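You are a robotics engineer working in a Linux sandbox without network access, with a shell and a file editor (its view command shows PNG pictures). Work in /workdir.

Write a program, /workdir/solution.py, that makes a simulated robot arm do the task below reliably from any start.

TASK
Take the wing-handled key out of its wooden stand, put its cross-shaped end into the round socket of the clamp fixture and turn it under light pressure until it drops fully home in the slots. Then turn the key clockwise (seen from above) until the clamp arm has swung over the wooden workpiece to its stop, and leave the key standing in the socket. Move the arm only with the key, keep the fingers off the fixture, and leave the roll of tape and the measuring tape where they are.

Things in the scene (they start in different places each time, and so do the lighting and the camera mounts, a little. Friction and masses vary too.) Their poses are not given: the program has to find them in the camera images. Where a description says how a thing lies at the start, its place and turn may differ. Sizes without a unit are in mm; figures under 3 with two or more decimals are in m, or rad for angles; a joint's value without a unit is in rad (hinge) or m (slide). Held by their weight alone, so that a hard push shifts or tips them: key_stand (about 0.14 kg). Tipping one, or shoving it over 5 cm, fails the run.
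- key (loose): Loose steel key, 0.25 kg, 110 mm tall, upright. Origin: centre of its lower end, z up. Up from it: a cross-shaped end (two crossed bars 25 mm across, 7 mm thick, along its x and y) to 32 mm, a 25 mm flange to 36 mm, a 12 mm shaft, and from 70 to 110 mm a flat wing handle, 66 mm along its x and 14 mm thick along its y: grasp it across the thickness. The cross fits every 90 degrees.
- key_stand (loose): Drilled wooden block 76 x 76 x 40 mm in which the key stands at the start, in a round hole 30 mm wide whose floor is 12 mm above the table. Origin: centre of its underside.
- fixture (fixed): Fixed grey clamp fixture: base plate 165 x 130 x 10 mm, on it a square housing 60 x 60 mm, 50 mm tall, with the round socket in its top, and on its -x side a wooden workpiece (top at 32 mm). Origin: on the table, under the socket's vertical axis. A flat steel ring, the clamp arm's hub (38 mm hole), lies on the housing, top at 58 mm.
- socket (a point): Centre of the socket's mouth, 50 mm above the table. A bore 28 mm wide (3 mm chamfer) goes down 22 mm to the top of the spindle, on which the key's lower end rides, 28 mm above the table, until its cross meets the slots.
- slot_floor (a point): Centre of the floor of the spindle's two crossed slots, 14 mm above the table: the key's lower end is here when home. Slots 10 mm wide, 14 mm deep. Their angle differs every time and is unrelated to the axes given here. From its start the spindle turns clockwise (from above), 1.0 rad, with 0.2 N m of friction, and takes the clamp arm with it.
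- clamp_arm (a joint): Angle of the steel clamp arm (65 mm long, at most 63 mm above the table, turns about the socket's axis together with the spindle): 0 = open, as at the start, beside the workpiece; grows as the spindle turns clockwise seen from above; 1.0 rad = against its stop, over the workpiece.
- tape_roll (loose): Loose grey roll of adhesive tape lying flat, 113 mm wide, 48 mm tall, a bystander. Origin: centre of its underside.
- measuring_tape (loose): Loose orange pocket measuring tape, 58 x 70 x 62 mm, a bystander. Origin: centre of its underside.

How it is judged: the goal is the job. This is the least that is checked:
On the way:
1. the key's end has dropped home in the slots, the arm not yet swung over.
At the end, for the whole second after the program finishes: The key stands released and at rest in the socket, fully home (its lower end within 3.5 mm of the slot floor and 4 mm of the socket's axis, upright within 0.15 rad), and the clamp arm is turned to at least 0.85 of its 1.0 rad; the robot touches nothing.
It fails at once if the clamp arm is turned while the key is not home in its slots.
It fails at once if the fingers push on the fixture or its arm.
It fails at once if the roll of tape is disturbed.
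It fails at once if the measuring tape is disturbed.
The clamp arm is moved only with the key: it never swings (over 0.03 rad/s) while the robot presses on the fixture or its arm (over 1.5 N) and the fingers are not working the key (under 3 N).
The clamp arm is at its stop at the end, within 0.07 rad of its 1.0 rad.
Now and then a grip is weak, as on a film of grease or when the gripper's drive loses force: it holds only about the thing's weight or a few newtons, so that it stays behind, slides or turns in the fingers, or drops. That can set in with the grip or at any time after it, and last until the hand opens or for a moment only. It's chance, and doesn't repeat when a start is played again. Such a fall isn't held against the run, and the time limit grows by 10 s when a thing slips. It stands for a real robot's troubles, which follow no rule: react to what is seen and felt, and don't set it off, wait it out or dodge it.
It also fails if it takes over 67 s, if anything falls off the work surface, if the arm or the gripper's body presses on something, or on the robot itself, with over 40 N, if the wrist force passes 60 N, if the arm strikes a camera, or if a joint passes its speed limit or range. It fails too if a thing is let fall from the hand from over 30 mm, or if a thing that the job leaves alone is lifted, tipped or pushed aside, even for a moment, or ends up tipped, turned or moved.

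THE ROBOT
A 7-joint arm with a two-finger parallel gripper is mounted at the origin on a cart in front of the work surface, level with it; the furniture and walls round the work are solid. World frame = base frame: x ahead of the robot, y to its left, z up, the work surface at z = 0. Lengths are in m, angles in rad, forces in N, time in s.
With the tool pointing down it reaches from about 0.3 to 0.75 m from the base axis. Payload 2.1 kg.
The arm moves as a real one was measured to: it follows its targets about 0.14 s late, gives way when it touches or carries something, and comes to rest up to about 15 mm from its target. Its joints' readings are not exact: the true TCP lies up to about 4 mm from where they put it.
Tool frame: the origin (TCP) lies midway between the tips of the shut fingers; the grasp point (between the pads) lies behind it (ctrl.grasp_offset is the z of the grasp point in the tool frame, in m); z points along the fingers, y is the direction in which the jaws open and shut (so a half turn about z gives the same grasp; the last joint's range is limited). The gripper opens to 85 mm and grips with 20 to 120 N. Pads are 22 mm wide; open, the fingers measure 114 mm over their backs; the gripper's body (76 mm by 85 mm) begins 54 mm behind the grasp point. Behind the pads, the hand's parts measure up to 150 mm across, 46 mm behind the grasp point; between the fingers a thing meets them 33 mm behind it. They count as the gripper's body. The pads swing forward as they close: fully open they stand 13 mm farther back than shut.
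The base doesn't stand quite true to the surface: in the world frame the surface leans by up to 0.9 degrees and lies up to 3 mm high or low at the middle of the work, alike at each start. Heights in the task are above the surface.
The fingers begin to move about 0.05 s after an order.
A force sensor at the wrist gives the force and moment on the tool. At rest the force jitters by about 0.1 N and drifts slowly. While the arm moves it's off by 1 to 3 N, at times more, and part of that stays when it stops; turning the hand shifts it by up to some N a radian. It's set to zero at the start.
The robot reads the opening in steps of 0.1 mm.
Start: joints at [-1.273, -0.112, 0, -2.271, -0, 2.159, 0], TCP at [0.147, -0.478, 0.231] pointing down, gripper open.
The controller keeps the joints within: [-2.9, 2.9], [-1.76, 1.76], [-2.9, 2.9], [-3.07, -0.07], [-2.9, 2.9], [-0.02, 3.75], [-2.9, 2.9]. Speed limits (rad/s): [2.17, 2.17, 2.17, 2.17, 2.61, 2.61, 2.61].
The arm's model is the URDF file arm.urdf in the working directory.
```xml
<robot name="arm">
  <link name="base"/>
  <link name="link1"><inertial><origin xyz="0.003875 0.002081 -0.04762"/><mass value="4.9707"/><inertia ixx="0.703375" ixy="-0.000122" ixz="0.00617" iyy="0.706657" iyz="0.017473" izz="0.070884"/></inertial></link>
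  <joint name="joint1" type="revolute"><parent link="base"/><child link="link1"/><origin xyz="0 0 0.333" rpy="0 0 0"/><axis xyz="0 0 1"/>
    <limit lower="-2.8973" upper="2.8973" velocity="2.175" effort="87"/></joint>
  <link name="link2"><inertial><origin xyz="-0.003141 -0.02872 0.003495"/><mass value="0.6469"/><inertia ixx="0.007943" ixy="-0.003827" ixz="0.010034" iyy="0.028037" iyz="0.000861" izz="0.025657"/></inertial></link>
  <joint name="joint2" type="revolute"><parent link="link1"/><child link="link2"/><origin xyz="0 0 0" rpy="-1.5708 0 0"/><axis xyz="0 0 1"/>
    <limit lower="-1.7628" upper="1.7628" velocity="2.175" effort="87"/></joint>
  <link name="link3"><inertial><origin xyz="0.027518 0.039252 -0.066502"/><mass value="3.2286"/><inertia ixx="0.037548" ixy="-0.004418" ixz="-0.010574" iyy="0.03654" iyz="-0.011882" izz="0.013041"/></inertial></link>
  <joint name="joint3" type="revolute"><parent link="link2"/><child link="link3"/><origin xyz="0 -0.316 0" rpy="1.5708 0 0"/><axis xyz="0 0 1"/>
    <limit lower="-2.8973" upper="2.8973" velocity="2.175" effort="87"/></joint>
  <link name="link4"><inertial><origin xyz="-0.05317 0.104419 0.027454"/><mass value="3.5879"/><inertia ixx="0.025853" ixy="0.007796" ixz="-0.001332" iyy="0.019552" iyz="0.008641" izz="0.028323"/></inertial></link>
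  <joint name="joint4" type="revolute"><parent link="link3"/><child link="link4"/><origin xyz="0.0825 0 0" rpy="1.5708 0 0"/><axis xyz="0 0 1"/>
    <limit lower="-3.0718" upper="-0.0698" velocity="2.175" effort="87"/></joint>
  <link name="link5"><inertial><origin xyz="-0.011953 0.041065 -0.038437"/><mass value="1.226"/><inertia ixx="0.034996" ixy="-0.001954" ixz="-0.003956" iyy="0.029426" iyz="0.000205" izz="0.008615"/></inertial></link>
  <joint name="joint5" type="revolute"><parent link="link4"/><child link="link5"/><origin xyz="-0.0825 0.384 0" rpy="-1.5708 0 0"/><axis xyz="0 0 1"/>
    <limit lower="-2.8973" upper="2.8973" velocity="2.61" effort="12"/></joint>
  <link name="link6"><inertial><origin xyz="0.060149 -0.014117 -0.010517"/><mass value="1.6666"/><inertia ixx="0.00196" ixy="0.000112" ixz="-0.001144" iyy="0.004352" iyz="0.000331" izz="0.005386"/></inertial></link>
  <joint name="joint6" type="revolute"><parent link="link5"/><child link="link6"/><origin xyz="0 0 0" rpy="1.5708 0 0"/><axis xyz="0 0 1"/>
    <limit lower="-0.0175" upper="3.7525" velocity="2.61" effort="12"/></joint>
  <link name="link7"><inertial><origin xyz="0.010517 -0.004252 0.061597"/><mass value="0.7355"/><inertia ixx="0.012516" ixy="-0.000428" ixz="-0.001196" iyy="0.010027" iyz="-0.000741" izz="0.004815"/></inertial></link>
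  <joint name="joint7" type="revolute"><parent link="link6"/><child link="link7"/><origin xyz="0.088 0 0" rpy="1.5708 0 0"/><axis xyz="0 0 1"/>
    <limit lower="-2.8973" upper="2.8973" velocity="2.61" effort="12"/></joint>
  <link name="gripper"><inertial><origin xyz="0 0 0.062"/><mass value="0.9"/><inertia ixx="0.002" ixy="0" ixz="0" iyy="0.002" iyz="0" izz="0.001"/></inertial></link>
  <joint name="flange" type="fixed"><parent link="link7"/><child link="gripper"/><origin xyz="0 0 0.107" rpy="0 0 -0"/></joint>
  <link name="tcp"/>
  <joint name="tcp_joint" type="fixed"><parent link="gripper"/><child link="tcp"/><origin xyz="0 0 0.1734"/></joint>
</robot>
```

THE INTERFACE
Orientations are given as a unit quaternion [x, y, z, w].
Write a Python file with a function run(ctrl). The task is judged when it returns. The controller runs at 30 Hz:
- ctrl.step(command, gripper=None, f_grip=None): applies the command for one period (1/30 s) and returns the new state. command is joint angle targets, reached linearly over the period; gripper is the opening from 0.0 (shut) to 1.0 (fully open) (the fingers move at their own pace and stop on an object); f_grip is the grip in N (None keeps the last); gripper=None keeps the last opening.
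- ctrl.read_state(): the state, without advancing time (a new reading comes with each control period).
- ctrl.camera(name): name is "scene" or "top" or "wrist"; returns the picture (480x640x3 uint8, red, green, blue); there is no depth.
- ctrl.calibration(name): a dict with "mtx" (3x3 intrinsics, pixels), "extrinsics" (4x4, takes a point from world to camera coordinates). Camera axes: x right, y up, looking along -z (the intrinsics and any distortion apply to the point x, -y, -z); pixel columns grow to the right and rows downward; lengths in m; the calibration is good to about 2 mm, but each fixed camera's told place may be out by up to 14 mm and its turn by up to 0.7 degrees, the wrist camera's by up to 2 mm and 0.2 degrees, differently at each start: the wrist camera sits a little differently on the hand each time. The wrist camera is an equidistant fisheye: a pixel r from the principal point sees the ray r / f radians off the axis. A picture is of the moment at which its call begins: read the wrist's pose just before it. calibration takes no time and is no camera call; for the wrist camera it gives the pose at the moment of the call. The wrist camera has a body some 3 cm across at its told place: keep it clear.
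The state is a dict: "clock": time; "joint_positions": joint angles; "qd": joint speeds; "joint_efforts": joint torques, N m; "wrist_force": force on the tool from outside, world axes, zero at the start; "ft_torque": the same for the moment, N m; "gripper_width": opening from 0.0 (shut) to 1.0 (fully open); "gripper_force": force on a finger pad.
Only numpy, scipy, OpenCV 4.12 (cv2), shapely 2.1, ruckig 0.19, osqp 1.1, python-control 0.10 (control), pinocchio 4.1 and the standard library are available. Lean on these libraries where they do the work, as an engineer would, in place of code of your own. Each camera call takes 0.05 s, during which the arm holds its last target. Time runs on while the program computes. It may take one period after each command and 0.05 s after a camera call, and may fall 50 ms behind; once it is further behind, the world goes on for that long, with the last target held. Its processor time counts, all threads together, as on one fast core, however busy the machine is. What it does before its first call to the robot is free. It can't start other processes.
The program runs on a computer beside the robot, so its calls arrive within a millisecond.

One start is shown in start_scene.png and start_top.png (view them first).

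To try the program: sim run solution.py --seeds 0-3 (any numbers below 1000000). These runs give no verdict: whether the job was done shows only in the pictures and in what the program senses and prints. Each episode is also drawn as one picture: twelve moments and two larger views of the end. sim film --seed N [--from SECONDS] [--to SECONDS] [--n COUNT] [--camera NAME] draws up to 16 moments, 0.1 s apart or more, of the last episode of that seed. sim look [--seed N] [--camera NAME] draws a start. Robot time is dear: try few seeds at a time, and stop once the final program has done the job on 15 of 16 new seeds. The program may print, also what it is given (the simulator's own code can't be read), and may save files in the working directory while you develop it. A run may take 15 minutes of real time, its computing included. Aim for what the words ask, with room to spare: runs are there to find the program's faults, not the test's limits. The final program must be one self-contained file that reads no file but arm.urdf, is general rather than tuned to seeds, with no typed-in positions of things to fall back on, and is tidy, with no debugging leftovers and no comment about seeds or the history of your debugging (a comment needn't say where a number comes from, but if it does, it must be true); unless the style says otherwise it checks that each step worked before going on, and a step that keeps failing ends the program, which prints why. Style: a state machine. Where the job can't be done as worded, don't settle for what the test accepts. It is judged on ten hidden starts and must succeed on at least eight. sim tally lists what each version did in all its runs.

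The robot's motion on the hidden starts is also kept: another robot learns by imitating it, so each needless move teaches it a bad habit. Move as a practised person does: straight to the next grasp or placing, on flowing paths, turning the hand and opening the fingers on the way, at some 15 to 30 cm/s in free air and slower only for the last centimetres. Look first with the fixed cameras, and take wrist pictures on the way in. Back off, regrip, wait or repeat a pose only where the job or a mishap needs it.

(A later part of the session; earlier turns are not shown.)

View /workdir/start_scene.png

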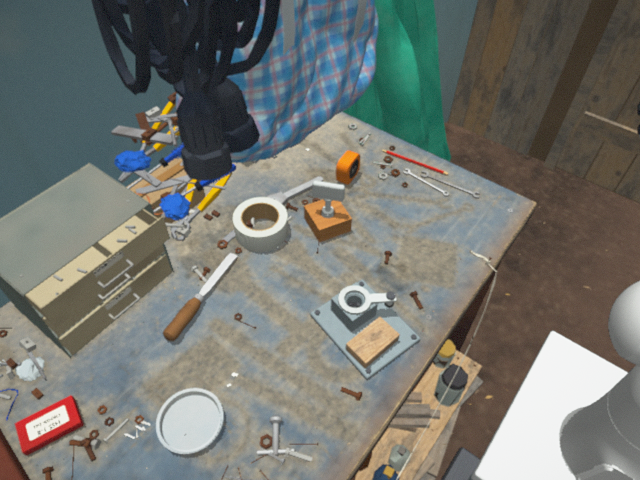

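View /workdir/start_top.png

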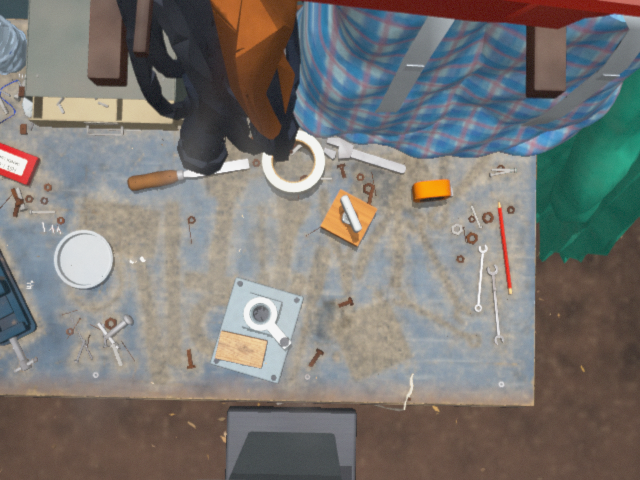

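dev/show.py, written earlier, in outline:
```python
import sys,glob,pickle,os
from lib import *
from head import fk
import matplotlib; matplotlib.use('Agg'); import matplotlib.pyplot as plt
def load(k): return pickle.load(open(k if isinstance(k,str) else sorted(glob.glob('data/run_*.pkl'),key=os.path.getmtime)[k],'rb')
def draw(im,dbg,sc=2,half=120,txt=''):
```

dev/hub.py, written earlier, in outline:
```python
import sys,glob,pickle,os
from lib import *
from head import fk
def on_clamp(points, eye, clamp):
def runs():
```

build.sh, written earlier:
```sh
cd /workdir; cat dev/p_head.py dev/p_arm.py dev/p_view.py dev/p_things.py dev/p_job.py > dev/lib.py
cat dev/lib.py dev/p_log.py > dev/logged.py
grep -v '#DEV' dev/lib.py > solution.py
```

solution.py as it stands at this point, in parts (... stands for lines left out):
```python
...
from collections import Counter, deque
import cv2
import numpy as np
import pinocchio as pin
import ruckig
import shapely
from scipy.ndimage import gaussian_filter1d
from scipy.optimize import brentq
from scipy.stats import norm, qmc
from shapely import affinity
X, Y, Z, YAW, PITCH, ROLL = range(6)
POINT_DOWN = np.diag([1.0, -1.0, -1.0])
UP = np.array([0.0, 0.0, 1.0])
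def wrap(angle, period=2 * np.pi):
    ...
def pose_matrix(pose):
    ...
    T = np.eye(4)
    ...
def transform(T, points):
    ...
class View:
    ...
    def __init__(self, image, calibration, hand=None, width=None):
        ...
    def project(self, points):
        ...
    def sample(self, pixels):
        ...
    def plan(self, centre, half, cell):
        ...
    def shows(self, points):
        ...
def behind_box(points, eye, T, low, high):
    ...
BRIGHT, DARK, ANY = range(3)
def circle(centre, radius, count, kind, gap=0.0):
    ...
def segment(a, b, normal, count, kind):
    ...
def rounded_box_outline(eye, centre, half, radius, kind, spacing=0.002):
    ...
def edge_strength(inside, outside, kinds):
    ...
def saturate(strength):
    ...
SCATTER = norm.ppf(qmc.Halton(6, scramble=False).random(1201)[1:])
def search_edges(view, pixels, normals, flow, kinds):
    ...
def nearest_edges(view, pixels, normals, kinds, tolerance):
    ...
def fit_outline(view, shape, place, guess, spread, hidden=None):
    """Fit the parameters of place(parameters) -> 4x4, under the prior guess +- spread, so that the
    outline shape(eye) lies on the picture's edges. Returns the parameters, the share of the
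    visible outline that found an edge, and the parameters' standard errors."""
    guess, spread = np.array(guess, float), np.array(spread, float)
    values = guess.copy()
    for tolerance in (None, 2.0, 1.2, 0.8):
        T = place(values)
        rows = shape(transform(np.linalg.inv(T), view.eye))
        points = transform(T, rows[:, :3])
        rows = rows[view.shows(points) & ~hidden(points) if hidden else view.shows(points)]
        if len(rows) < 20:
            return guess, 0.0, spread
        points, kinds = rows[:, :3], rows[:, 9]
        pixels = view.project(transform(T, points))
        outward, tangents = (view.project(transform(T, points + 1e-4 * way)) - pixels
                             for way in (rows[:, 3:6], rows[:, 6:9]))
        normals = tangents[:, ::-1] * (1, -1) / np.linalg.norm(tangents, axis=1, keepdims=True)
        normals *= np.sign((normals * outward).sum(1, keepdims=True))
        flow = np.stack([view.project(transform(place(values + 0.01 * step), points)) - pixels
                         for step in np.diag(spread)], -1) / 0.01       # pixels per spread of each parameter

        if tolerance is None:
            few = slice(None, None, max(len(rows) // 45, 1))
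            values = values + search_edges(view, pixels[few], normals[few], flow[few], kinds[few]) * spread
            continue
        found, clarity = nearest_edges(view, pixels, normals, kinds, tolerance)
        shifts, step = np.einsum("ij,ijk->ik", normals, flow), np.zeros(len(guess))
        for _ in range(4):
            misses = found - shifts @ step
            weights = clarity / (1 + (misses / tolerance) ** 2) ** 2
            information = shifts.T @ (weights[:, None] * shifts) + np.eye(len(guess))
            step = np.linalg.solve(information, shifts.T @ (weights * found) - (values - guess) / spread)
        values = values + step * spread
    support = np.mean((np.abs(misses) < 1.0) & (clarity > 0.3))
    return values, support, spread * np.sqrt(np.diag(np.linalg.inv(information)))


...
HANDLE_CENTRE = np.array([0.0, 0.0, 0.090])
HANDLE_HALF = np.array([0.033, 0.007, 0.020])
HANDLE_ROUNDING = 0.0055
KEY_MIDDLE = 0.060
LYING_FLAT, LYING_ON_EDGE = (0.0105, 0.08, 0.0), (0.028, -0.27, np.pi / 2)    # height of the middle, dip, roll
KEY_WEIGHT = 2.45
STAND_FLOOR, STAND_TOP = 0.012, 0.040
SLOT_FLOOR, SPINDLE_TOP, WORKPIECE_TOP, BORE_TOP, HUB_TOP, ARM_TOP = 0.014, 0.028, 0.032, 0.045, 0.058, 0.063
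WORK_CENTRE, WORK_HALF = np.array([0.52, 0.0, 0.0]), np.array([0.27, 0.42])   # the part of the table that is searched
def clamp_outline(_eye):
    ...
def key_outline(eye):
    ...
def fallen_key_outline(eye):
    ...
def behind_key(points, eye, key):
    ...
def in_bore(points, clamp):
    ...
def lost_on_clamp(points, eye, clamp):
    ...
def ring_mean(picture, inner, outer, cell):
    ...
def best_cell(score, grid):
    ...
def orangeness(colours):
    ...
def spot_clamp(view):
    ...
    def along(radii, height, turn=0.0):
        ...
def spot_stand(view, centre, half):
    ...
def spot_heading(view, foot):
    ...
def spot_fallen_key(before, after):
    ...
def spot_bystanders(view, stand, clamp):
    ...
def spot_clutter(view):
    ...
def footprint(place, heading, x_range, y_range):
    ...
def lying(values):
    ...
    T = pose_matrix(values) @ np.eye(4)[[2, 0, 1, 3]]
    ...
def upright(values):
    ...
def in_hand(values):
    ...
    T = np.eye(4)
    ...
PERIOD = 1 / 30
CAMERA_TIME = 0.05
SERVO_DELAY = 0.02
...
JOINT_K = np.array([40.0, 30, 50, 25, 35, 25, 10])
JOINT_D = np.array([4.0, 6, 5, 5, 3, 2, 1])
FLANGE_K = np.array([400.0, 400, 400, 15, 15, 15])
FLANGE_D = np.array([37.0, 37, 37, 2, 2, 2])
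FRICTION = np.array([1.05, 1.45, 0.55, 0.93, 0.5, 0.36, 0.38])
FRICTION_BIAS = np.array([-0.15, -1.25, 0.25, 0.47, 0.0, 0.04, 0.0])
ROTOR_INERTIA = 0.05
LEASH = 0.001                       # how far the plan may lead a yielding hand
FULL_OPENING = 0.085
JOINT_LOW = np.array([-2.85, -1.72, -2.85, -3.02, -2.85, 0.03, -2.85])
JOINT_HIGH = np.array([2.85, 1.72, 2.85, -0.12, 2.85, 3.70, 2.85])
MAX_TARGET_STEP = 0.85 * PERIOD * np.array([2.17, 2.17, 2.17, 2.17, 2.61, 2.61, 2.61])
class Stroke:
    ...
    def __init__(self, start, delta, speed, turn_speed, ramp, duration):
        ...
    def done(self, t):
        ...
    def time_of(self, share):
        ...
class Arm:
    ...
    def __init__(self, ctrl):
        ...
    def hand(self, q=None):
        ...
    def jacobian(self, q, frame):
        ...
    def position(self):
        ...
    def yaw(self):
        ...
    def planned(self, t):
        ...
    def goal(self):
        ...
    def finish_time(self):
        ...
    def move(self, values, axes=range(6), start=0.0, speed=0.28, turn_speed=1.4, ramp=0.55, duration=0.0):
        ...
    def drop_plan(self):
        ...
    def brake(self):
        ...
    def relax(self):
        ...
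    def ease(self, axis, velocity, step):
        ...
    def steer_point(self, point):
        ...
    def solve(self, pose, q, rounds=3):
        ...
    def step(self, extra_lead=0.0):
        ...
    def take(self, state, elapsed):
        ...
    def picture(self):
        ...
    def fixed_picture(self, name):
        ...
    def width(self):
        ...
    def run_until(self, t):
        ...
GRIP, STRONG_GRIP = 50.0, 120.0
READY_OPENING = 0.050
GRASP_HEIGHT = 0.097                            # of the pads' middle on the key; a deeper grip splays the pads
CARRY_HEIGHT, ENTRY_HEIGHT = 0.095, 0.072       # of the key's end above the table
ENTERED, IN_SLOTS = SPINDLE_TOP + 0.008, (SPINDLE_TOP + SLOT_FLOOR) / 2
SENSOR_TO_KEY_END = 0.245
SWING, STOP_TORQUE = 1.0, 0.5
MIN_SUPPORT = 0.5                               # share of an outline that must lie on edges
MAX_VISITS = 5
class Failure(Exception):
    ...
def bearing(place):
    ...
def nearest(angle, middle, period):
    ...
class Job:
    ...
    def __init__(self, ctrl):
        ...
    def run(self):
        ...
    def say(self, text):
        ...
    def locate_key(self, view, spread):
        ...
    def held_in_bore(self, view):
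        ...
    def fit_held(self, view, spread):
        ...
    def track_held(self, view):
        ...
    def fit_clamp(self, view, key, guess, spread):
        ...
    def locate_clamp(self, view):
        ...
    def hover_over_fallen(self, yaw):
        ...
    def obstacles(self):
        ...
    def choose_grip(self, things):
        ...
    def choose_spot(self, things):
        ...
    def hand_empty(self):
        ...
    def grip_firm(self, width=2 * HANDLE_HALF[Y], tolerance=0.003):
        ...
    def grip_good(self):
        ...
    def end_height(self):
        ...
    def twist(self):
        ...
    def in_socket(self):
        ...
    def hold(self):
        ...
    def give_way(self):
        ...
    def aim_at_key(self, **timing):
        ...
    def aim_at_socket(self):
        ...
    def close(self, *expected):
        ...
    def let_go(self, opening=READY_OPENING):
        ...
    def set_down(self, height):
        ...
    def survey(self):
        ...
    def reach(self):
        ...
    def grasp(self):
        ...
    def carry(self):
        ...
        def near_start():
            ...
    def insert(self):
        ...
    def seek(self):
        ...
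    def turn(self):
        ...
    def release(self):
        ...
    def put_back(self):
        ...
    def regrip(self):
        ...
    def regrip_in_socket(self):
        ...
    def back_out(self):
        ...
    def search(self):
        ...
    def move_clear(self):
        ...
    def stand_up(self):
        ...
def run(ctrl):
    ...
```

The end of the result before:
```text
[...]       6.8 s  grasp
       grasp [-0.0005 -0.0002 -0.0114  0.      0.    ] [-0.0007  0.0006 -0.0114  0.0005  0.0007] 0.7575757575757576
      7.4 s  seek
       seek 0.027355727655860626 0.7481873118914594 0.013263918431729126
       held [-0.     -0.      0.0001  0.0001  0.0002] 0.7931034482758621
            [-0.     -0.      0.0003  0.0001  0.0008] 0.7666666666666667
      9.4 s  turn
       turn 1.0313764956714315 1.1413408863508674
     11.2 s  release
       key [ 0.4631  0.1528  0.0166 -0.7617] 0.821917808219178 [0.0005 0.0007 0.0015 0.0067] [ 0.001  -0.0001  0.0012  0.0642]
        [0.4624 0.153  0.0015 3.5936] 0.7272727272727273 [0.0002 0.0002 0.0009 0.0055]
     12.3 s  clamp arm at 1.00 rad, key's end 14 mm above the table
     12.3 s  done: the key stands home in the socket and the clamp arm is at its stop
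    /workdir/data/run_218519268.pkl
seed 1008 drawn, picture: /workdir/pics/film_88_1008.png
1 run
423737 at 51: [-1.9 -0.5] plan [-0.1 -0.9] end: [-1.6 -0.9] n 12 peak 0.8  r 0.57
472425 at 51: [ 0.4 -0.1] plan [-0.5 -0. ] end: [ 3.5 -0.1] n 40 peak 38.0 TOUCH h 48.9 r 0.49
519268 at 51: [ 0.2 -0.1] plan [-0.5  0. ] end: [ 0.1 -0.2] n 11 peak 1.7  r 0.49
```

```bash
cd /workdir && python3 dev/show.py 218423737 5.5 8.2; python3 - <<'E'
import sys; sys.path.insert(0,'dev')
from show import *
np.set_printoptions(precision=4,suppress=True,linewidth=200)
d=load('data/run_218423737.pkl')
for f in d['fits']:
    print('%.2f'%d['pics'][f[0]][3]['clock'],f[1],f[4][0],'%.2f'%f[4][1],f[4][2])
for l in d['log']:
    s=l[1]
    if 6.4<s['clock']<7.6: print('%.2f'%s['clock'],transform(fk(s['joint_positions']),l[4]),l[3][:3],s['wrist_force'].round(1),s['ft_torque'].round(2))
E
```

View /workdir/dev/a.png

```text
0.00 clamp_outline [ 0.5437 -0.1762  0.0018  4.2548] 0.91 [0.0003 0.0003 0.0001 0.0114]
2.94 key_outline [0.512  0.1872 0.012  1.7868] 0.66 [0.0002 0.0007 0.0012 0.0066]
3.36 key_outline [0.5117 0.1842 0.0139 1.7806] 0.89 [0.0001 0.0003 0.0006 0.004 ]
4.24 key_outline [-0.0005 -0.0008 -0.0116  0.0066  0.0018] 0.92 [0.0004 0.0002 0.0015 0.0037 0.003 ]
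4.69 key_outline [-0.0004 -0.0008 -0.0117  0.0089  0.002 ] 0.91 [0.0002 0.0001 0.0006 0.0035 0.0016]
5.01 key_outline [-0.0005 -0.0008 -0.0117  0.008   0.002 ] 0.92 [0.0002 0.0001 0.0006 0.0035 0.0016]
5.36 key_outline [-0.0006 -0.0008 -0.0117  0.007   0.0021] 0.90 [0.0002 0.0001 0.0006 0.0039 0.0017]
5.71 key_outline [-0.0007 -0.0008 -0.0118  0.0078  0.0019] 0.93 [0.0002 0.0001 0.0006 0.004  0.0018]
6.06 key_outline [-0.0007 -0.0008 -0.0118  0.0075  0.0019] 0.90 [0.0002 0.0001 0.0006 0.004  0.0018]
6.41 key_outline [-0.0007 -0.0008 -0.0119  0.0068  0.0009] 0.68 [0.0002 0.0001 0.0006 0.0053 0.0024]
6.41 key_outline [-0.0008 -0.0008 -0.0122  0.0065  0.0001] 0.80 [0.0002 0.0001 0.0009 0.006  0.0032]
6.41 clamp_outline [ 0.5469 -0.1775  0.0037  4.2695] 0.77 [0.0003 0.0003 0.0013 0.006 ]
6.78 key_outline [-0.0007 -0.0008 -0.0119  0.0076  0.0018] 0.71 [0.0002 0.0001 0.0006 0.0041 0.0021]
6.78 key_outline [-0.0008 -0.0008 -0.0121  0.0081  0.0008] 0.71 [0.0002 0.0001 0.0009 0.0045 0.0029]
6.78 clamp_outline [ 0.5468 -0.1765  0.0035  4.2755] 0.72 [0.0002 0.0002 0.0009 0.0055]
7.97 key_outline [-0.0006 -0.0008 -0.0117  0.0069  0.0016] 0.86 [0.0006 0.0001 0.0007 0.0092 0.0028]
10.76 key_outline [ 0.5458 -0.1782  0.0176 -1.0871] 0.75 [0.0004 0.001  0.0019 0.0072]
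10.76 clamp_outline [ 0.5453 -0.1767  0.0047  3.2735] 0.86 [0.0002 0.0003 0.0008 0.0056]
6.41 [ 0.5423 -0.1657  0.0919] [ 0.5427 -0.1656  0.0915] [ 0.3 -1.1 -3.5] [-0.29  0.02 -0.04]
6.54 [ 0.5431 -0.1756  0.0833] [ 0.5434 -0.173   0.0861] [ 0.8 -1.2 -2.8] [-0.27  0.05 -0.03]
6.58 [ 0.5432 -0.1762  0.0813] [ 0.5435 -0.1745  0.0834] [-1.  -0.5 -3.9] [-0.22  0.13 -0.02]
6.61 [ 0.5435 -0.1764  0.0795] [ 0.5439 -0.1756  0.0805] [-0.5 -0.3 -2.9] [-0.13  0.1  -0.01]
6.64 [ 0.5444 -0.1764  0.0779] [ 0.5445 -0.1763  0.0774] [-0.  -0.1 -2.3] [-0.06  0.07 -0.02]
6.67 [ 0.5455 -0.1766  0.0762] [ 0.5452 -0.1768  0.0742] [-0.2  0.1 -2.1] [-0.05 -0.   -0.  ]
6.71 [ 0.5465 -0.1769  0.0743] [ 0.5459 -0.1771  0.0711] [-0.5 -1.6 -2.3] [-0.08 -0.05 -0.01]
6.74 [ 0.5471 -0.1771  0.0719] [ 0.5463 -0.1773  0.0682] [-0.8 -1.  -2.3] [-0.13 -0.06  0.  ]
6.78 [ 0.5471 -0.1771  0.0692] [ 0.5464 -0.1773  0.0657] [-0.2  0.6 -2.9] [-0.1  -0.03 -0.01]
6.91 [ 0.545  -0.1765  0.0569] [ 0.5464 -0.1773  0.0607] [-0.9  0.6 -4.2] [-0.08  0.09 -0.02]
6.94 [ 0.5448 -0.1764  0.0546] [ 0.5464 -0.1773  0.059 ] [-1.4 -0.1 -1.7] [-0.01  0.29 -0.01]
6.97 [ 0.5454 -0.1766  0.0534] [ 0.5463 -0.1772  0.0574] [-0.8 -1.2 -4.5] [-0.36  0.29 -0.  ]
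7.01 [ 0.5458 -0.1769  0.0529] [ 0.5461 -0.177   0.0557] [-0.1 -1.2 -3.9] [-0.31  0.16 -0.01]
7.04 [ 0.5461 -0.177   0.0527] [ 0.5459 -0.1769  0.054 ] [-0.2 -0.8 -3. ] [-0.24  0.15  0.  ]
7.08 [ 0.546  -0.1771  0.0525] [ 0.5458 -0.1768  0.0524] [-0.3 -0.5 -2.3] [-0.19  0.16  0.  ]
7.11 [ 0.546  -0.1772  0.0521] [ 0.5457 -0.1767  0.0507] [-0.7 -0.6 -2. ] [-0.17  0.13 -0.  ]
7.14 [ 0.5459 -0.1772  0.0513] [ 0.5456 -0.1767  0.049 ] [-0.6 -0.5 -1.6] [-0.17  0.12 -0.01]
7.17 [ 0.5458 -0.1772  0.05  ] [ 0.5455 -0.1767  0.0474] [-0.3 -1.1 -2. ] [-0.18  0.08 -0.  ]
7.21 [ 0.5457 -0.1771  0.0483] [ 0.5455 -0.1768  0.0457] [-0.8 -0.7 -2.3] [-0.21  0.08  0.  ]
7.24 [ 0.5454 -0.177   0.0461] [ 0.5454 -0.1768  0.044 ] [-0.7  0.5 -2.7] [-0.21  0.11 -0.  ]
7.28 [ 0.5451 -0.1769  0.0438] [ 0.5454 -0.1768  0.0424] [ 0.3 -0.1 -3.7] [-0.21  0.13  0.  ]
7.31 [ 0.5449 -0.1769  0.0415] [ 0.5453 -0.1769  0.0407] [ 0.3  0.3 -3.9] [-0.34  0.12  0.  ]
7.34 [ 0.545  -0.177   0.0392] [ 0.5453 -0.177   0.039 ] [-0.4  1.2 -4.5] [-0.15  0.07  0.  ]
7.38 [ 0.545  -0.1771  0.0371] [ 0.5452 -0.1771  0.0377] [ 0.3  0.2 -3.8] [-0.07  0.04 -0.  ]
7.41 [ 0.545  -0.1772  0.0351] [ 0.5452 -0.1771  0.0364] [-0.6  0.4 -3.9] [-0.12  0.05 -0.01]
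7.44 [ 0.5451 -0.1773  0.0334] [ 0.5452 -0.1771  0.0348] [-0.1  0.4 -3.9] [-0.11  0.05 -0.  ]
7.47 [ 0.5451 -0.1773  0.032 ] [ 0.5452 -0.1771  0.0331] [ 0.2  0.2 -3.2] [-0.06  0.05 -0.  ]
7.51 [ 0.5452 -0.1773  0.0306] [ 0.5452 -0.1771  0.0316] [ 0.4 -0.2 -2.5] [-0.12  0.06 -0.01]
7.54 [ 0.5453 -0.1774  0.0294] [ 0.5452 -0.1771  0.0303] [ 0.  -0.4 -2.2] [-0.08  0.02 -0.  ]
7.58 [ 0.5454 -0.1774  0.0282] [ 0.5452 -0.1771  0.029 ] [ 0.5 -0.2 -2.1] [-0.1   0.03 -0.01]
```

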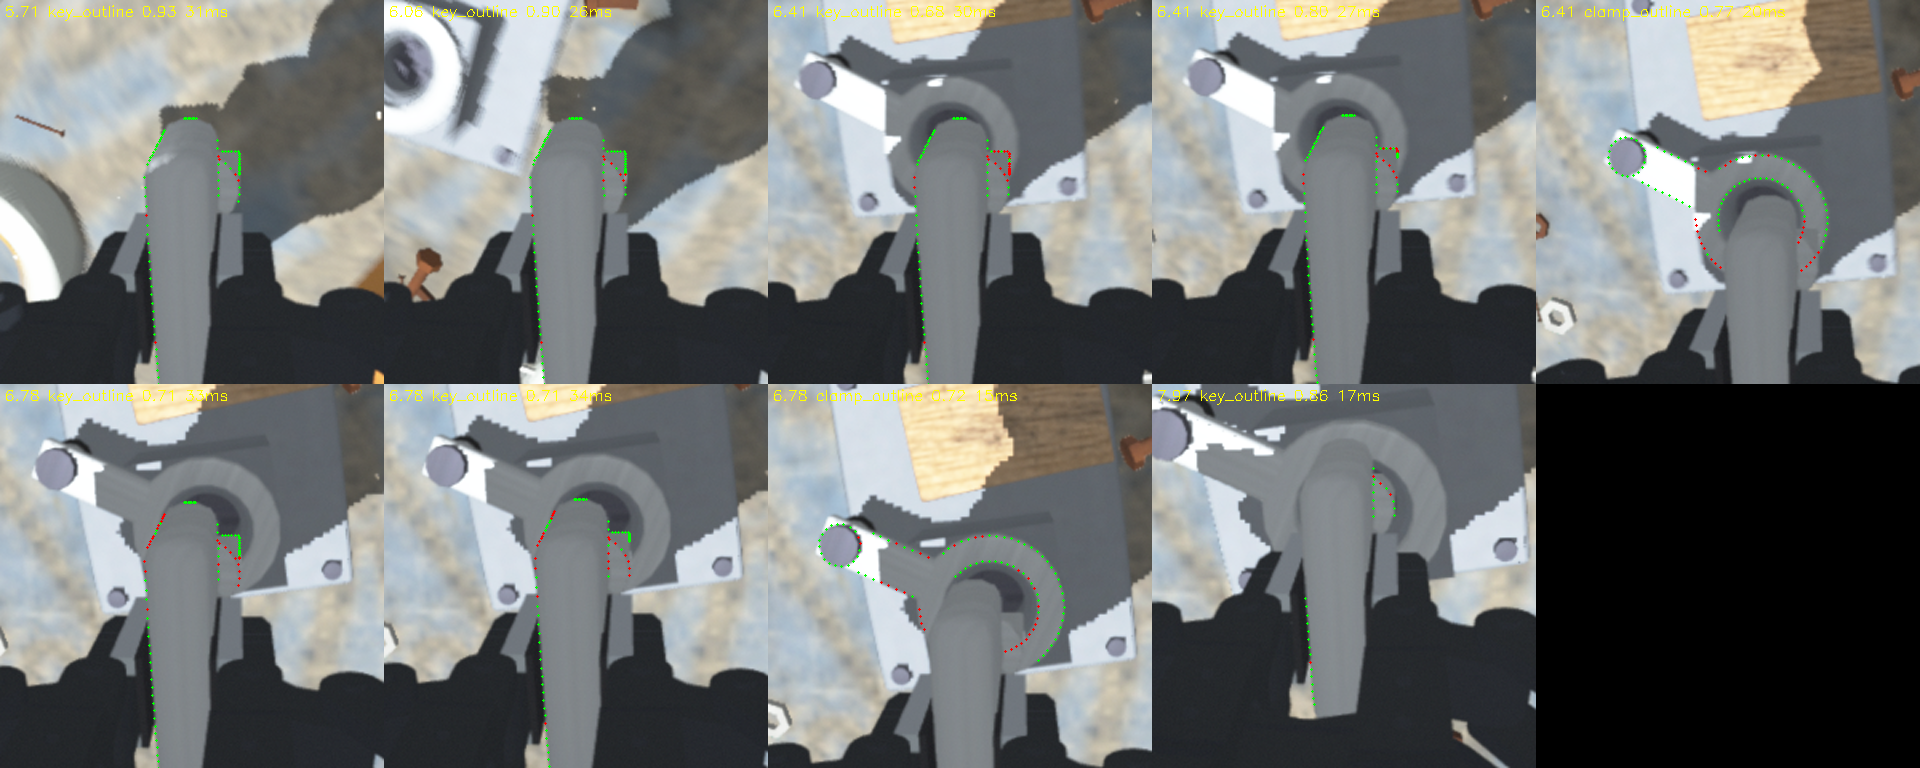

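```bash
cd /workdir && cat > dev/cnt.py <<'E'
from hub import *
out=[];st=[]
for fn,d,clamp in runs():
    for f in d['fits']:
        if f[1]!='key_outline': continue
        v,t=view(d,f[0])
        if np.linalg.norm(v.hand[:2,3]-clamp[:2])>.03: continue
        if len(f[2])==5 and np.allclose(f[3],N): T=v.hand@in_hand(f[2]);o=out
        elif len(f[2])==4 and np.linalg.norm(f[2][:2]-clamp[:2])<.01: T=upright(f[2]);o=st
        else: continue
        if not in_bore(T[:3,3],clamp): continue
        def n(T,c):
            p=transform(T,key_outline(transform(np.linalg.inv(T),v.eye))[:,:3]); return int((v.shows(p)&~lost_on_clamp(p,v.eye,c)).sum())
        o.append((n(T,clamp),min(n(T,clamp+(a,b,c,0)) for a in(-.0015,.0015) for b in (-.0015,.0015) for c in (-.003,.003))))
print('held',sorted(out));print('standing',sorted(st)[:20])
E
python3 dev/cnt.py
```

```text
held [(26, 23), (26, 23), (28, 25), (28, 26), (28, 27), (28, 27), (29, 25), (29, 27), (29, 27), (29, 28), (29, 28), (30, 27), (30, 27), (30, 28), (30, 28), (30, 28), (30, 28), (30, 28), (30, 28), (30, 29), (31, 26), (31, 27), (31, 27), (31, 29), (31, 29), (31, 29), (31, 29), (31, 29), (32, 28), (32, 30), (33, 25), (33, 28), (33, 31), (34, 25), (37, 25), (47, 38)]
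standing [(58, 57), (60, 57), (60, 59), (60, 59), (60, 59), (61, 46), (63, 57), (64, 62), (65, 61), (66, 63), (70, 65), (71, 67), (71, 67), (71, 68), (71, 68), (71, 69), (71, 70), (71, 70), (72, 68), (72, 68)]
```

```bash
cd /workdir && sed -i 's/if len(rows) < 20:/if len(rows) < 12:/' dev/p_view.py && sh dev/build.sh && grep -n "len(rows) <" solution.py && awk 'length>120' solution.py; sim run solution.py --seeds 2000-2005 | grep -v drawn
```

```text
181:        if len(rows) < 12:
seed 2000: ran (12.87 s, 0.08 s of it while the program computed)
  peaks (forces smoothed over 0.04 s; joint_speed as a share of its limit): {'wrist_N': 8.96, 'joint_speed': 0.38}
  printed:
      0.0 s  survey
      0.1 s  reach
      2.8 s  grasp
      3.6 s  carry
      5.1 s  insert
      6.0 s  seek
      8.6 s  turn
     10.4 s  release
     11.6 s  clamp arm at 1.01 rad, key's end 13 mm above the table
     11.6 s  done: the key stands home in the socket and the clamp arm is at its stop
seed 2001: ran (11.34 s, 0.09 s of it while the program computed)
  peaks (forces smoothed over 0.04 s; joint_speed as a share of its limit): {'wrist_N': 7.45, 'joint_speed': 0.39}
  printed:
      0.0 s  survey
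      0.1 s  reach
      2.5 s  grasp
      3.3 s  carry
      5.4 s  insert
      6.3 s  seek
      7.0 s  turn
      8.9 s  release
     10.0 s  clamp arm at 1.00 rad, key's end 14 mm above the table
     10.0 s  done: the key stands home in the socket and the clamp arm is at its stop
seed 2002: ran (13.37 s, 0.09 s of it while the program computed)
  peaks (forces smoothed over 0.04 s; joint_speed as a share of its limit): {'wrist_N': 8.89, 'joint_speed': 0.38}
  printed:
      0.0 s  survey
      0.1 s  reach
      3.0 s  grasp
      3.9 s  carry
      5.4 s  insert
      6.2 s  seek
      9.1 s  turn
     11.0 s  release
     12.1 s  clamp arm at 1.01 rad, key's end 12 mm above the table
     12.1 s  done: the key stands home in the socket and the clamp arm is at its stop
seed 2003: ran (11.92 s, 0.08 s of it while the program computed)
  peaks (forces smoothed over 0.04 s; joint_speed as a share of its limit): {'wrist_N': 9.13, 'joint_speed': 0.38}
  printed:
      0.0 s  survey
      0.1 s  reach
      2.8 s  grasp
      3.7 s  carry
      5.5 s  insert
      6.4 s  seek
      7.7 s  turn
      9.5 s  release
     10.6 s  clamp arm at 1.00 rad, key's end 12 mm above the table
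     10.6 s  done: the key stands home in the socket and the clamp arm is at its stop
seed 2004: ran (12.1 s, 0.08 s of it while the program computed)
  peaks (forces smoothed over 0.04 s; joint_speed as a share of its limit): {'wrist_N': 8.93, 'joint_speed': 0.38}
  printed:
      0.0 s  survey
      0.1 s  reach
      2.8 s  grasp
      3.7 s  carry
      5.2 s  insert
      6.0 s  seek
      7.9 s  turn
      9.7 s  release
     10.8 s  clamp arm at 1.00 rad, key's end 13 mm above the table
     10.8 s  done: the key stands home in the socket and the clamp arm is at its stop
seed 2005: ran (16.17 s, 0.08 s of it while the program computed)
  peaks (forces smoothed over 0.04 s; joint_speed as a share of its limit): {'wrist_N': 8.71, 'joint_speed': 0.47}
  printed:
      0.0 s  survey
      0.1 s  reach
      3.4 s  grasp
      4.2 s  carry
      6.1 s  insert
      6.9 s  seek
      9.7 s  turn
     12.2 s  the grip has given way
     12.2 s  regrip_in_socket
     12.2 s  regrip
     12.5 s  grasp
     13.3 s  seek
     13.5 s  turn
     13.8 s  release
     14.9 s  clamp arm at 1.00 rad, key's end 15 mm above the table
     14.9 s  done: the key stands home in the socket and the clamp arm is at its stop
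6 run
```

```bash
cd /workdir && sim run solution.py --seeds 2006-2010 | grep -v drawn
```

```bash
cd /workdir && sim film --seed 2005 --from 9.5 --to 15.5 --n 16 --camera wrist
```

```text
seed 2006: ran (15.32 s, 0.08 s of it while the program computed)
  peaks (forces smoothed over 0.04 s; joint_speed as a share of its limit): {'wrist_N': 7.94, 'joint_speed': 0.38}
  printed:
      0.0 s  survey
      0.1 s  reach
      3.8 s  grasp
      4.7 s  carry
      7.0 s  insert
      7.8 s  seek
     11.1 s  turn
     12.9 s  release
     14.0 s  clamp arm at 1.00 rad, key's end 14 mm above the table
     14.0 s  done: the key stands home in the socket and the clamp arm is at its stop
seed 2007: ran (12.93 s, 0.08 s of it while the program computed)
  peaks (forces smoothed over 0.04 s; joint_speed as a share of its limit): {'wrist_N': 10.57, 'joint_speed': 0.78}
  printed:
      0.0 s  survey
      0.1 s  reach
      2.7 s  grasp
      3.6 s  carry
      5.1 s  insert
      6.0 s  seek
      8.8 s  turn
     10.5 s  release
     11.6 s  clamp arm at 1.00 rad, key's end 15 mm above the table
     11.6 s  done: the key stands home in the socket and the clamp arm is at its stop
seed 2008: ran (11.37 s, 0.19 s of it while the program computed)
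  peaks (forces smoothed over 0.04 s; joint_speed as a share of its limit): {'wrist_N': 8.05, 'joint_speed': 0.39}
  printed:
      0.0 s  survey
      0.1 s  reach
      2.3 s  grasp
      3.2 s  carry
      5.3 s  insert
      6.3 s  seek
      7.0 s  turn
      9.0 s  release
     10.1 s  clamp arm at 1.00 rad, key's end 14 mm above the table
     10.1 s  done: the key stands home in the socket and the clamp arm is at its stop
seed 2009: ran (12.99 s, 0.14 s of it while the program computed)
  peaks (forces smoothed over 0.04 s; joint_speed as a share of its limit): {'wrist_N': 10.25, 'joint_speed': 0.38}
  printed:
      0.0 s  survey
      0.1 s  reach
      3.3 s  grasp
      4.2 s  carry
      5.7 s  insert
      6.6 s  seek
      8.8 s  turn
     10.6 s  release
     11.7 s  clamp arm at 1.00 rad, key's end 13 mm above the table
     11.7 s  done: the key stands home in the socket and the clamp arm is at its stop
seed 2010: ran (12.47 s, 0.08 s of it while the program computed)
  peaks (forces smoothed over 0.04 s; joint_speed as a share of its limit): {'wrist_N': 9.42, 'joint_speed': 0.37}
  printed:
      0.0 s  survey
      0.1 s  reach
      3.0 s  grasp
      3.9 s  carry
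      5.5 s  insert
      6.2 s  seek
      8.3 s  turn
     10.1 s  release
     11.2 s  clamp arm at 1.00 rad, key's end 13 mm above the table
     11.2 s  done: the key stands home in the socket and the clamp arm is at its stop
5 run
```

```text
picture: /workdir/pics/part_6_2005.png
```

View /workdir/pics/part_6_2005.png

```bash
cd /workdir && cat dev/js.py; python3 - <<'E'
import sys,glob,pickle,os,numpy as np
lim=np.array([2.17]*4+[2.61]*3)
for fn in sorted(glob.glob('data/run_*.pkl'),key=os.path.getmtime)[-30:]:
    L=pickle.load(open(fn,'rb'))['log']; qd=np.abs(np.array([l[1]['qd'] for l in L]))/lim; i,j=np.unravel_index(qd.argmax(),qd.shape)
    print(fn[-10:-4],'%.2f joint %d at %.1f'%(qd.max(),j+1,L[i][1]['clock']), 'of %.1f'%L[-1][1]['clock'])
E
```

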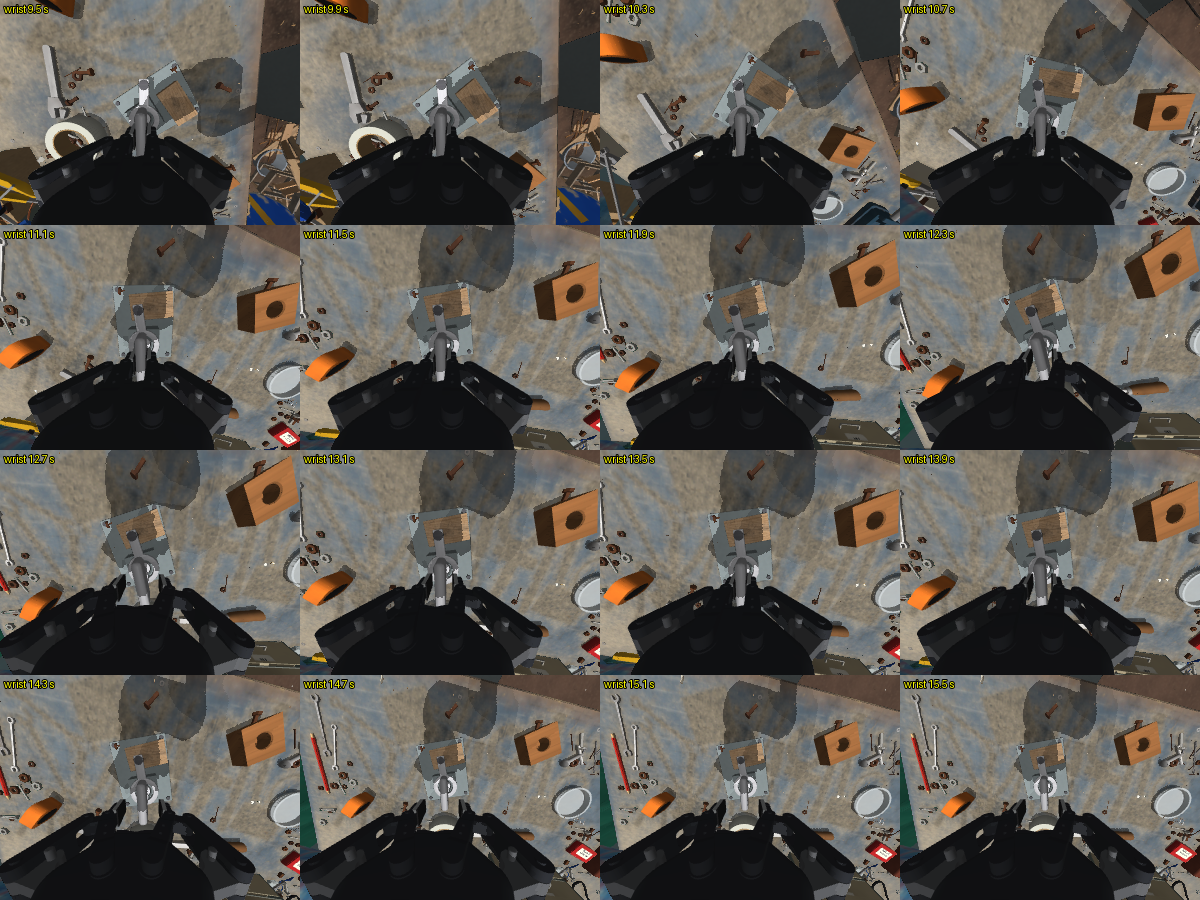

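```text
from show import *
d=load('data/run_%s.pkl'%sys.argv[1]);L=d['log'];lim=np.array([2.17]*4+[2.61]*3)
for l in L:
    r=np.abs(l[1]['qd'])/lim
    if r.max()>float(sys.argv[2]): print('%.2f'%l[1]['clock'],l[1]['qd'].round(2),l[1]['joint_positions'].round(2))
026633 0.33 joint 7 at 4.6 of 8.2
027983 0.32 joint 1 at 1.5 of 8.4
359585 1.02 joint 1 at 9.5 of 45.1
370957 1.02 joint 1 at 9.8 of 64.8
560655 0.77 joint 7 at 21.3 of 34.8
564752 0.64 joint 5 at 22.5 of 36.0
568229 0.63 joint 5 at 23.1 of 35.1
680979 0.38 joint 7 at 9.3 of 11.9
735857 0.77 joint 7 at 24.0 of 38.0
765762 0.38 joint 7 at 9.8 of 12.4
803669 0.38 joint 7 at 5.5 of 13.1
840874 0.39 joint 7 at 11.1 of 13.2
863949 0.38 joint 7 at 7.3 of 10.1
893765 0.51 joint 7 at 8.4 of 16.0
369396 0.42 joint 7 at 5.4 of 10.8
372012 0.46 joint 1 at 1.9 of 11.8
374703 0.38 joint 7 at 8.8 of 11.5
385786 0.38 joint 7 at 9.2 of 11.7
392989 0.38 joint 7 at 9.4 of 12.1
398597 0.37 joint 7 at 7.8 of 10.3
518850 0.67 joint 5 at 21.3 of 38.7
563504 0.38 joint 7 at 11.4 of 14.1
591395 0.43 joint 7 at 5.5 of 11.7
631517 0.38 joint 7 at 11.4 of 14.0
853439 0.38 joint 1 at 17.7 of 23.3
139814 0.38 joint 7 at 12.8 of 15.4
182124 0.38 joint 7 at 8.8 of 11.4
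423737 0.37 joint 7 at 8.3 of 10.9
472425 0.38 joint 7 at 11.8 of 14.3
519268 0.38 joint 7 at 9.7 of 12.3
```

```bash
cd /workdir && sim run solution.py --seeds 2011-2015 | grep -v drawn; sim tally | tail -8
```

```text
seed 2011: ran (12.47 s, 0.09 s of it while the program computed)
  peaks (forces smoothed over 0.04 s; joint_speed as a share of its limit): {'wrist_N': 10.13, 'joint_speed': 0.75}
  printed:
      0.0 s  survey
      0.1 s  reach
      2.5 s  grasp
      3.4 s  carry
      5.0 s  insert
      5.9 s  seek
      8.3 s  turn
     10.1 s  release
     11.2 s  clamp arm at 1.00 rad, key's end 15 mm above the table
     11.2 s  done: the key stands home in the socket and the clamp arm is at its stop
seed 2012: ran (15.29 s, 0.09 s of it while the program computed)
  peaks (forces smoothed over 0.04 s; joint_speed as a share of its limit): {'wrist_N': 8.87, 'joint_speed': 0.38}
  printed:
      0.0 s  survey
      0.1 s  reach
      4.0 s  grasp
      4.8 s  carry
      7.0 s  insert
      7.8 s  seek
     11.1 s  turn
     12.9 s  release
     14.0 s  clamp arm at 1.00 rad, key's end 15 mm above the table
     14.0 s  done: the key stands home in the socket and the clamp arm is at its stop
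seed 2013: ran (11.61 s, 0.09 s of it while the program computed)
  peaks (forces smoothed over 0.04 s; joint_speed as a share of its limit): {'wrist_N': 7.29, 'joint_speed': 0.38}
  printed:
      0.0 s  survey
      0.1 s  reach
      3.4 s  grasp
      4.3 s  carry
      5.9 s  insert
      6.7 s  seek
      7.4 s  turn
      9.2 s  release
     10.3 s  clamp arm at 1.01 rad, key's end 13 mm above the table
     10.3 s  done: the key stands home in the socket and the clamp arm is at its stop
seed 2014: ran (11.53 s, 0.1 s of it while the program computed)
  peaks (forces smoothed over 0.04 s; joint_speed as a share of its limit): {'wrist_N': 8.38, 'joint_speed': 0.39}
  printed:
      0.0 s  survey
      0.1 s  reach
      3.2 s  grasp
      4.1 s  carry
      5.8 s  insert
      6.6 s  seek
      7.3 s  turn
      9.1 s  release
     10.2 s  clamp arm at 1.00 rad, key's end 12 mm above the table
     10.2 s  done: the key stands home in the socket and the clamp arm is at its stop
seed 2015: ran (12.22 s, 0.08 s of it while the program computed)
  peaks (forces smoothed over 0.04 s; joint_speed as a share of its limit): {'wrist_N': 7.7, 'joint_speed': 0.38}
  printed:
      0.0 s  survey
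      0.1 s  reach
      2.7 s  grasp
      3.6 s  carry
      5.4 s  insert
      6.2 s  seek
      7.9 s  turn
      9.8 s  release
     10.9 s  clamp arm at 1.01 rad, key's end 12 mm above the table
     10.9 s  done: the key stands home in the socket and the clamp arm is at its stop
5 run
version 22, dev/injC.py: 1 runs, on seeds 49; peak wrist force 10 N, highest fall 11 mm, largest shift of a thing to be left alone 0 mm
version 23, solution.py: 10 runs, on seeds 1000-1009; peak wrist force 12 N, highest fall 0 mm, largest shift of a thing to be left alone 0 mm
version 24, dev/injD.py: 1 runs, on seeds 1008; peak wrist force 9 N, highest fall 0 mm, largest shift of a thing to be left alone 0 mm
version 25, dev/injE.py: 1 runs, on seeds 1008; peak wrist force 10 N, highest fall 0 mm, largest shift of a thing to be left alone 0 mm
version 26, dev/injD.py: 1 runs, on seeds 1005; peak wrist force 8 N, highest fall 0 mm, largest shift of a thing to be left alone 0 mm
version 27, dev/injC.py: 1 runs, on seeds 1008; peak wrist force 12 N, highest fall 11 mm, largest shift of a thing to be left alone 0 mm
version 28, dev/injA.py: 1 runs, on seeds 1008; peak wrist force 9 N, highest fall 0 mm, largest shift of a thing to be left alone 0 mm
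version 29, solution.py as it stands: 16 runs, on seeds 2000-2015; peak wrist force 11 N, highest fall 0 mm, largest shift of a thing to be left alone 0 mm
```

```bash
cd /workdir && python3 - <<'E'
import cv2,glob,os,numpy as np
T=[]
for s in range(2000,2016):
    im=cv2.imread(sorted(glob.glob('pics/film_*_%d.png'%s),key=os.path.getmtime)[-1])[675:1125,:600][90:310,180:400]
    a=cv2.resize(np.clip(im.astype(float)*1.4,0,255).astype(np.uint8),(400,400),interpolation=cv2.INTER_CUBIC);cv2.putText(a,str(s),(4,22),0,.8,(0,255,255),2);T.append(a)
cv2.imwrite('dev/c.png',np.vstack([np.hstack(T[i:i+4]) for i in range(0,16,4)]))
E
grep -n -i -E "seed|debug|DEV|DBG|open\(" solution.py; python3 -m pyflakes solution.py 2>&1 | head; wc -l solution.py
```

View /workdir/dev/c.png

```text
1169 solution.py
```

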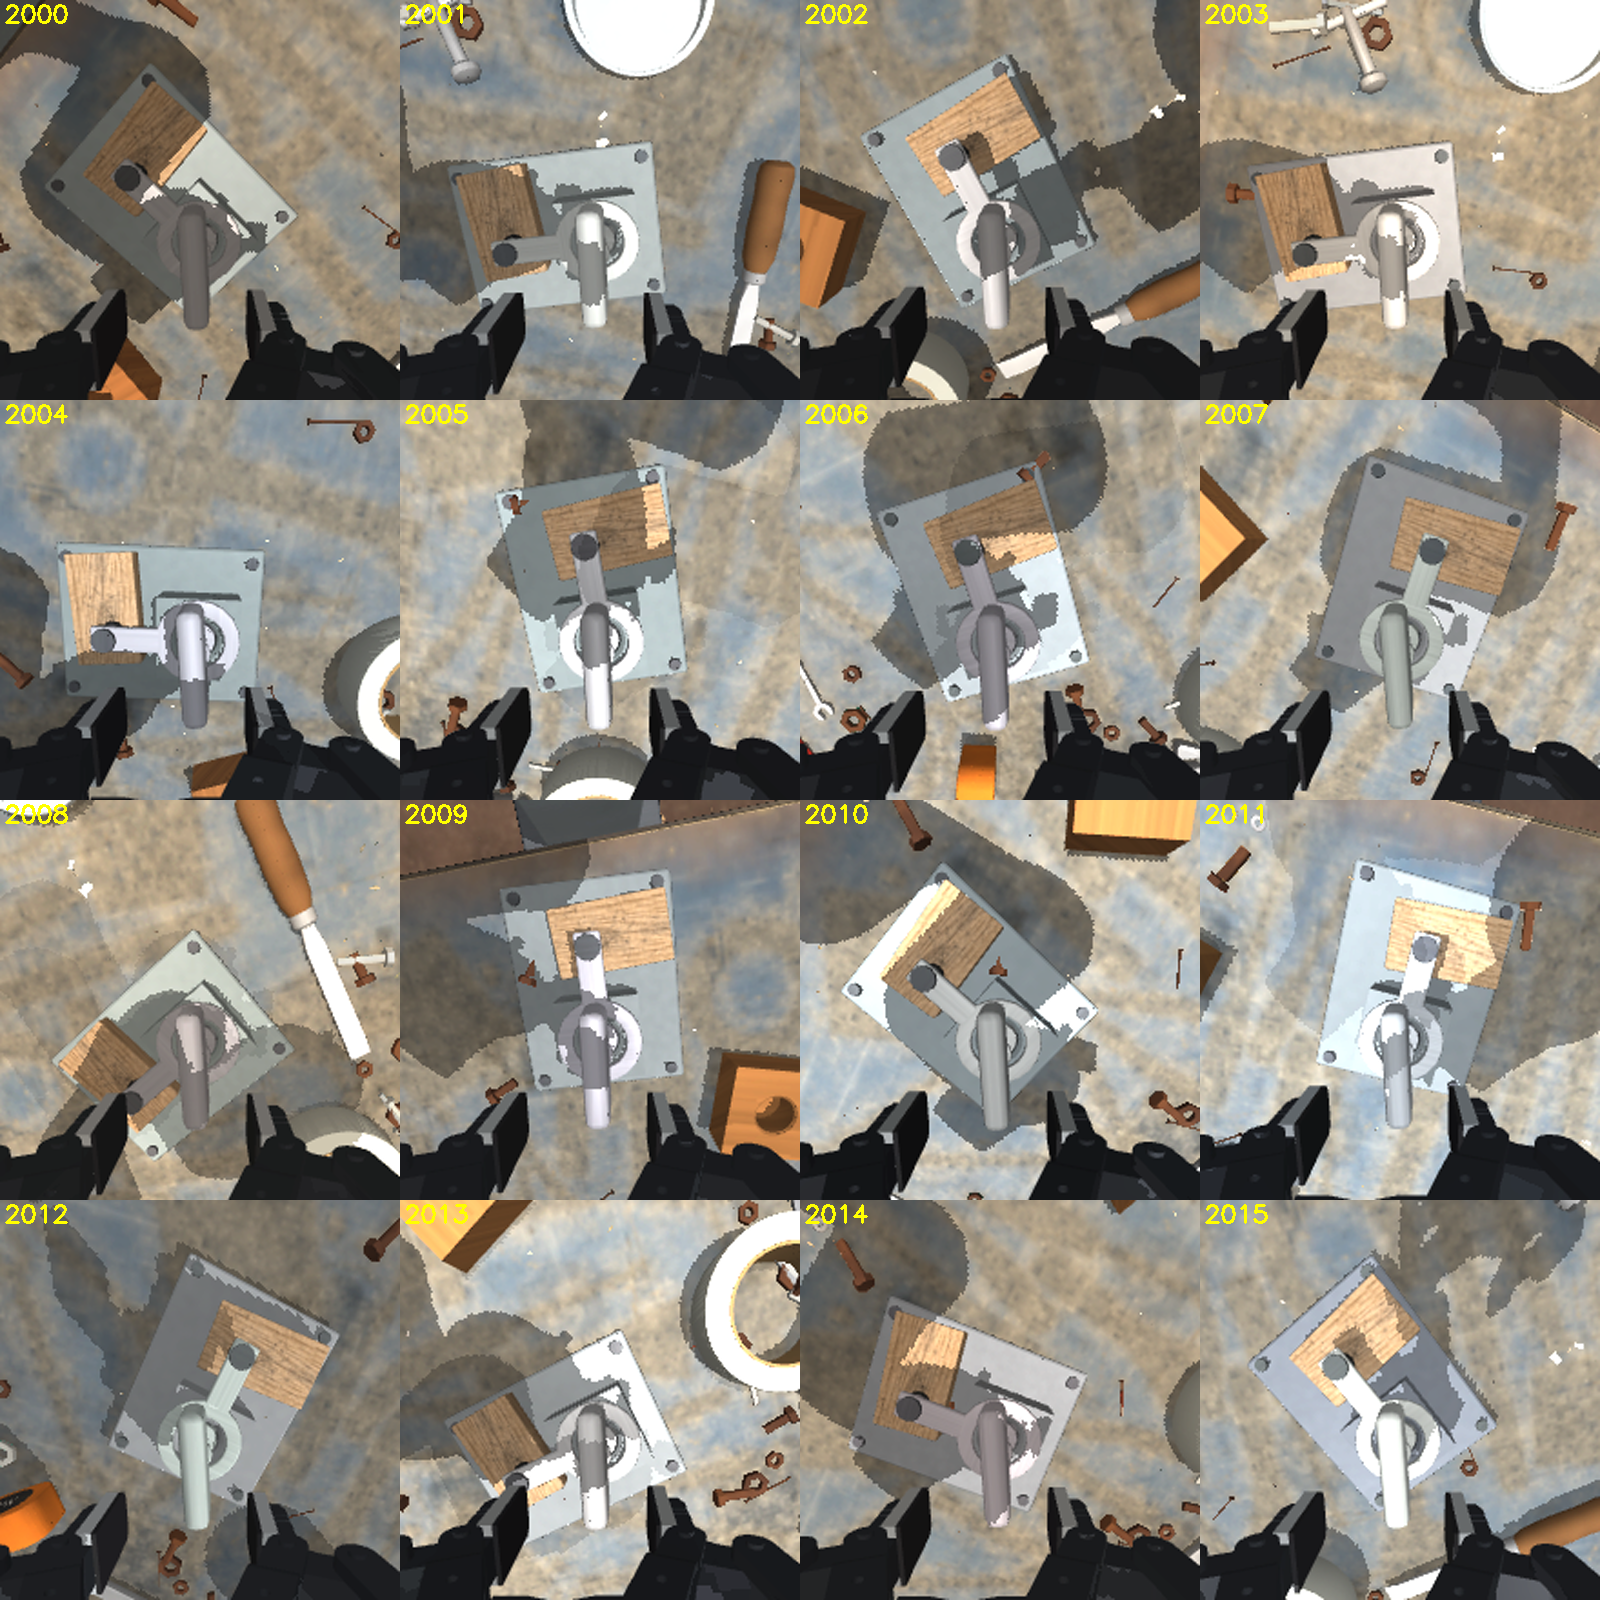

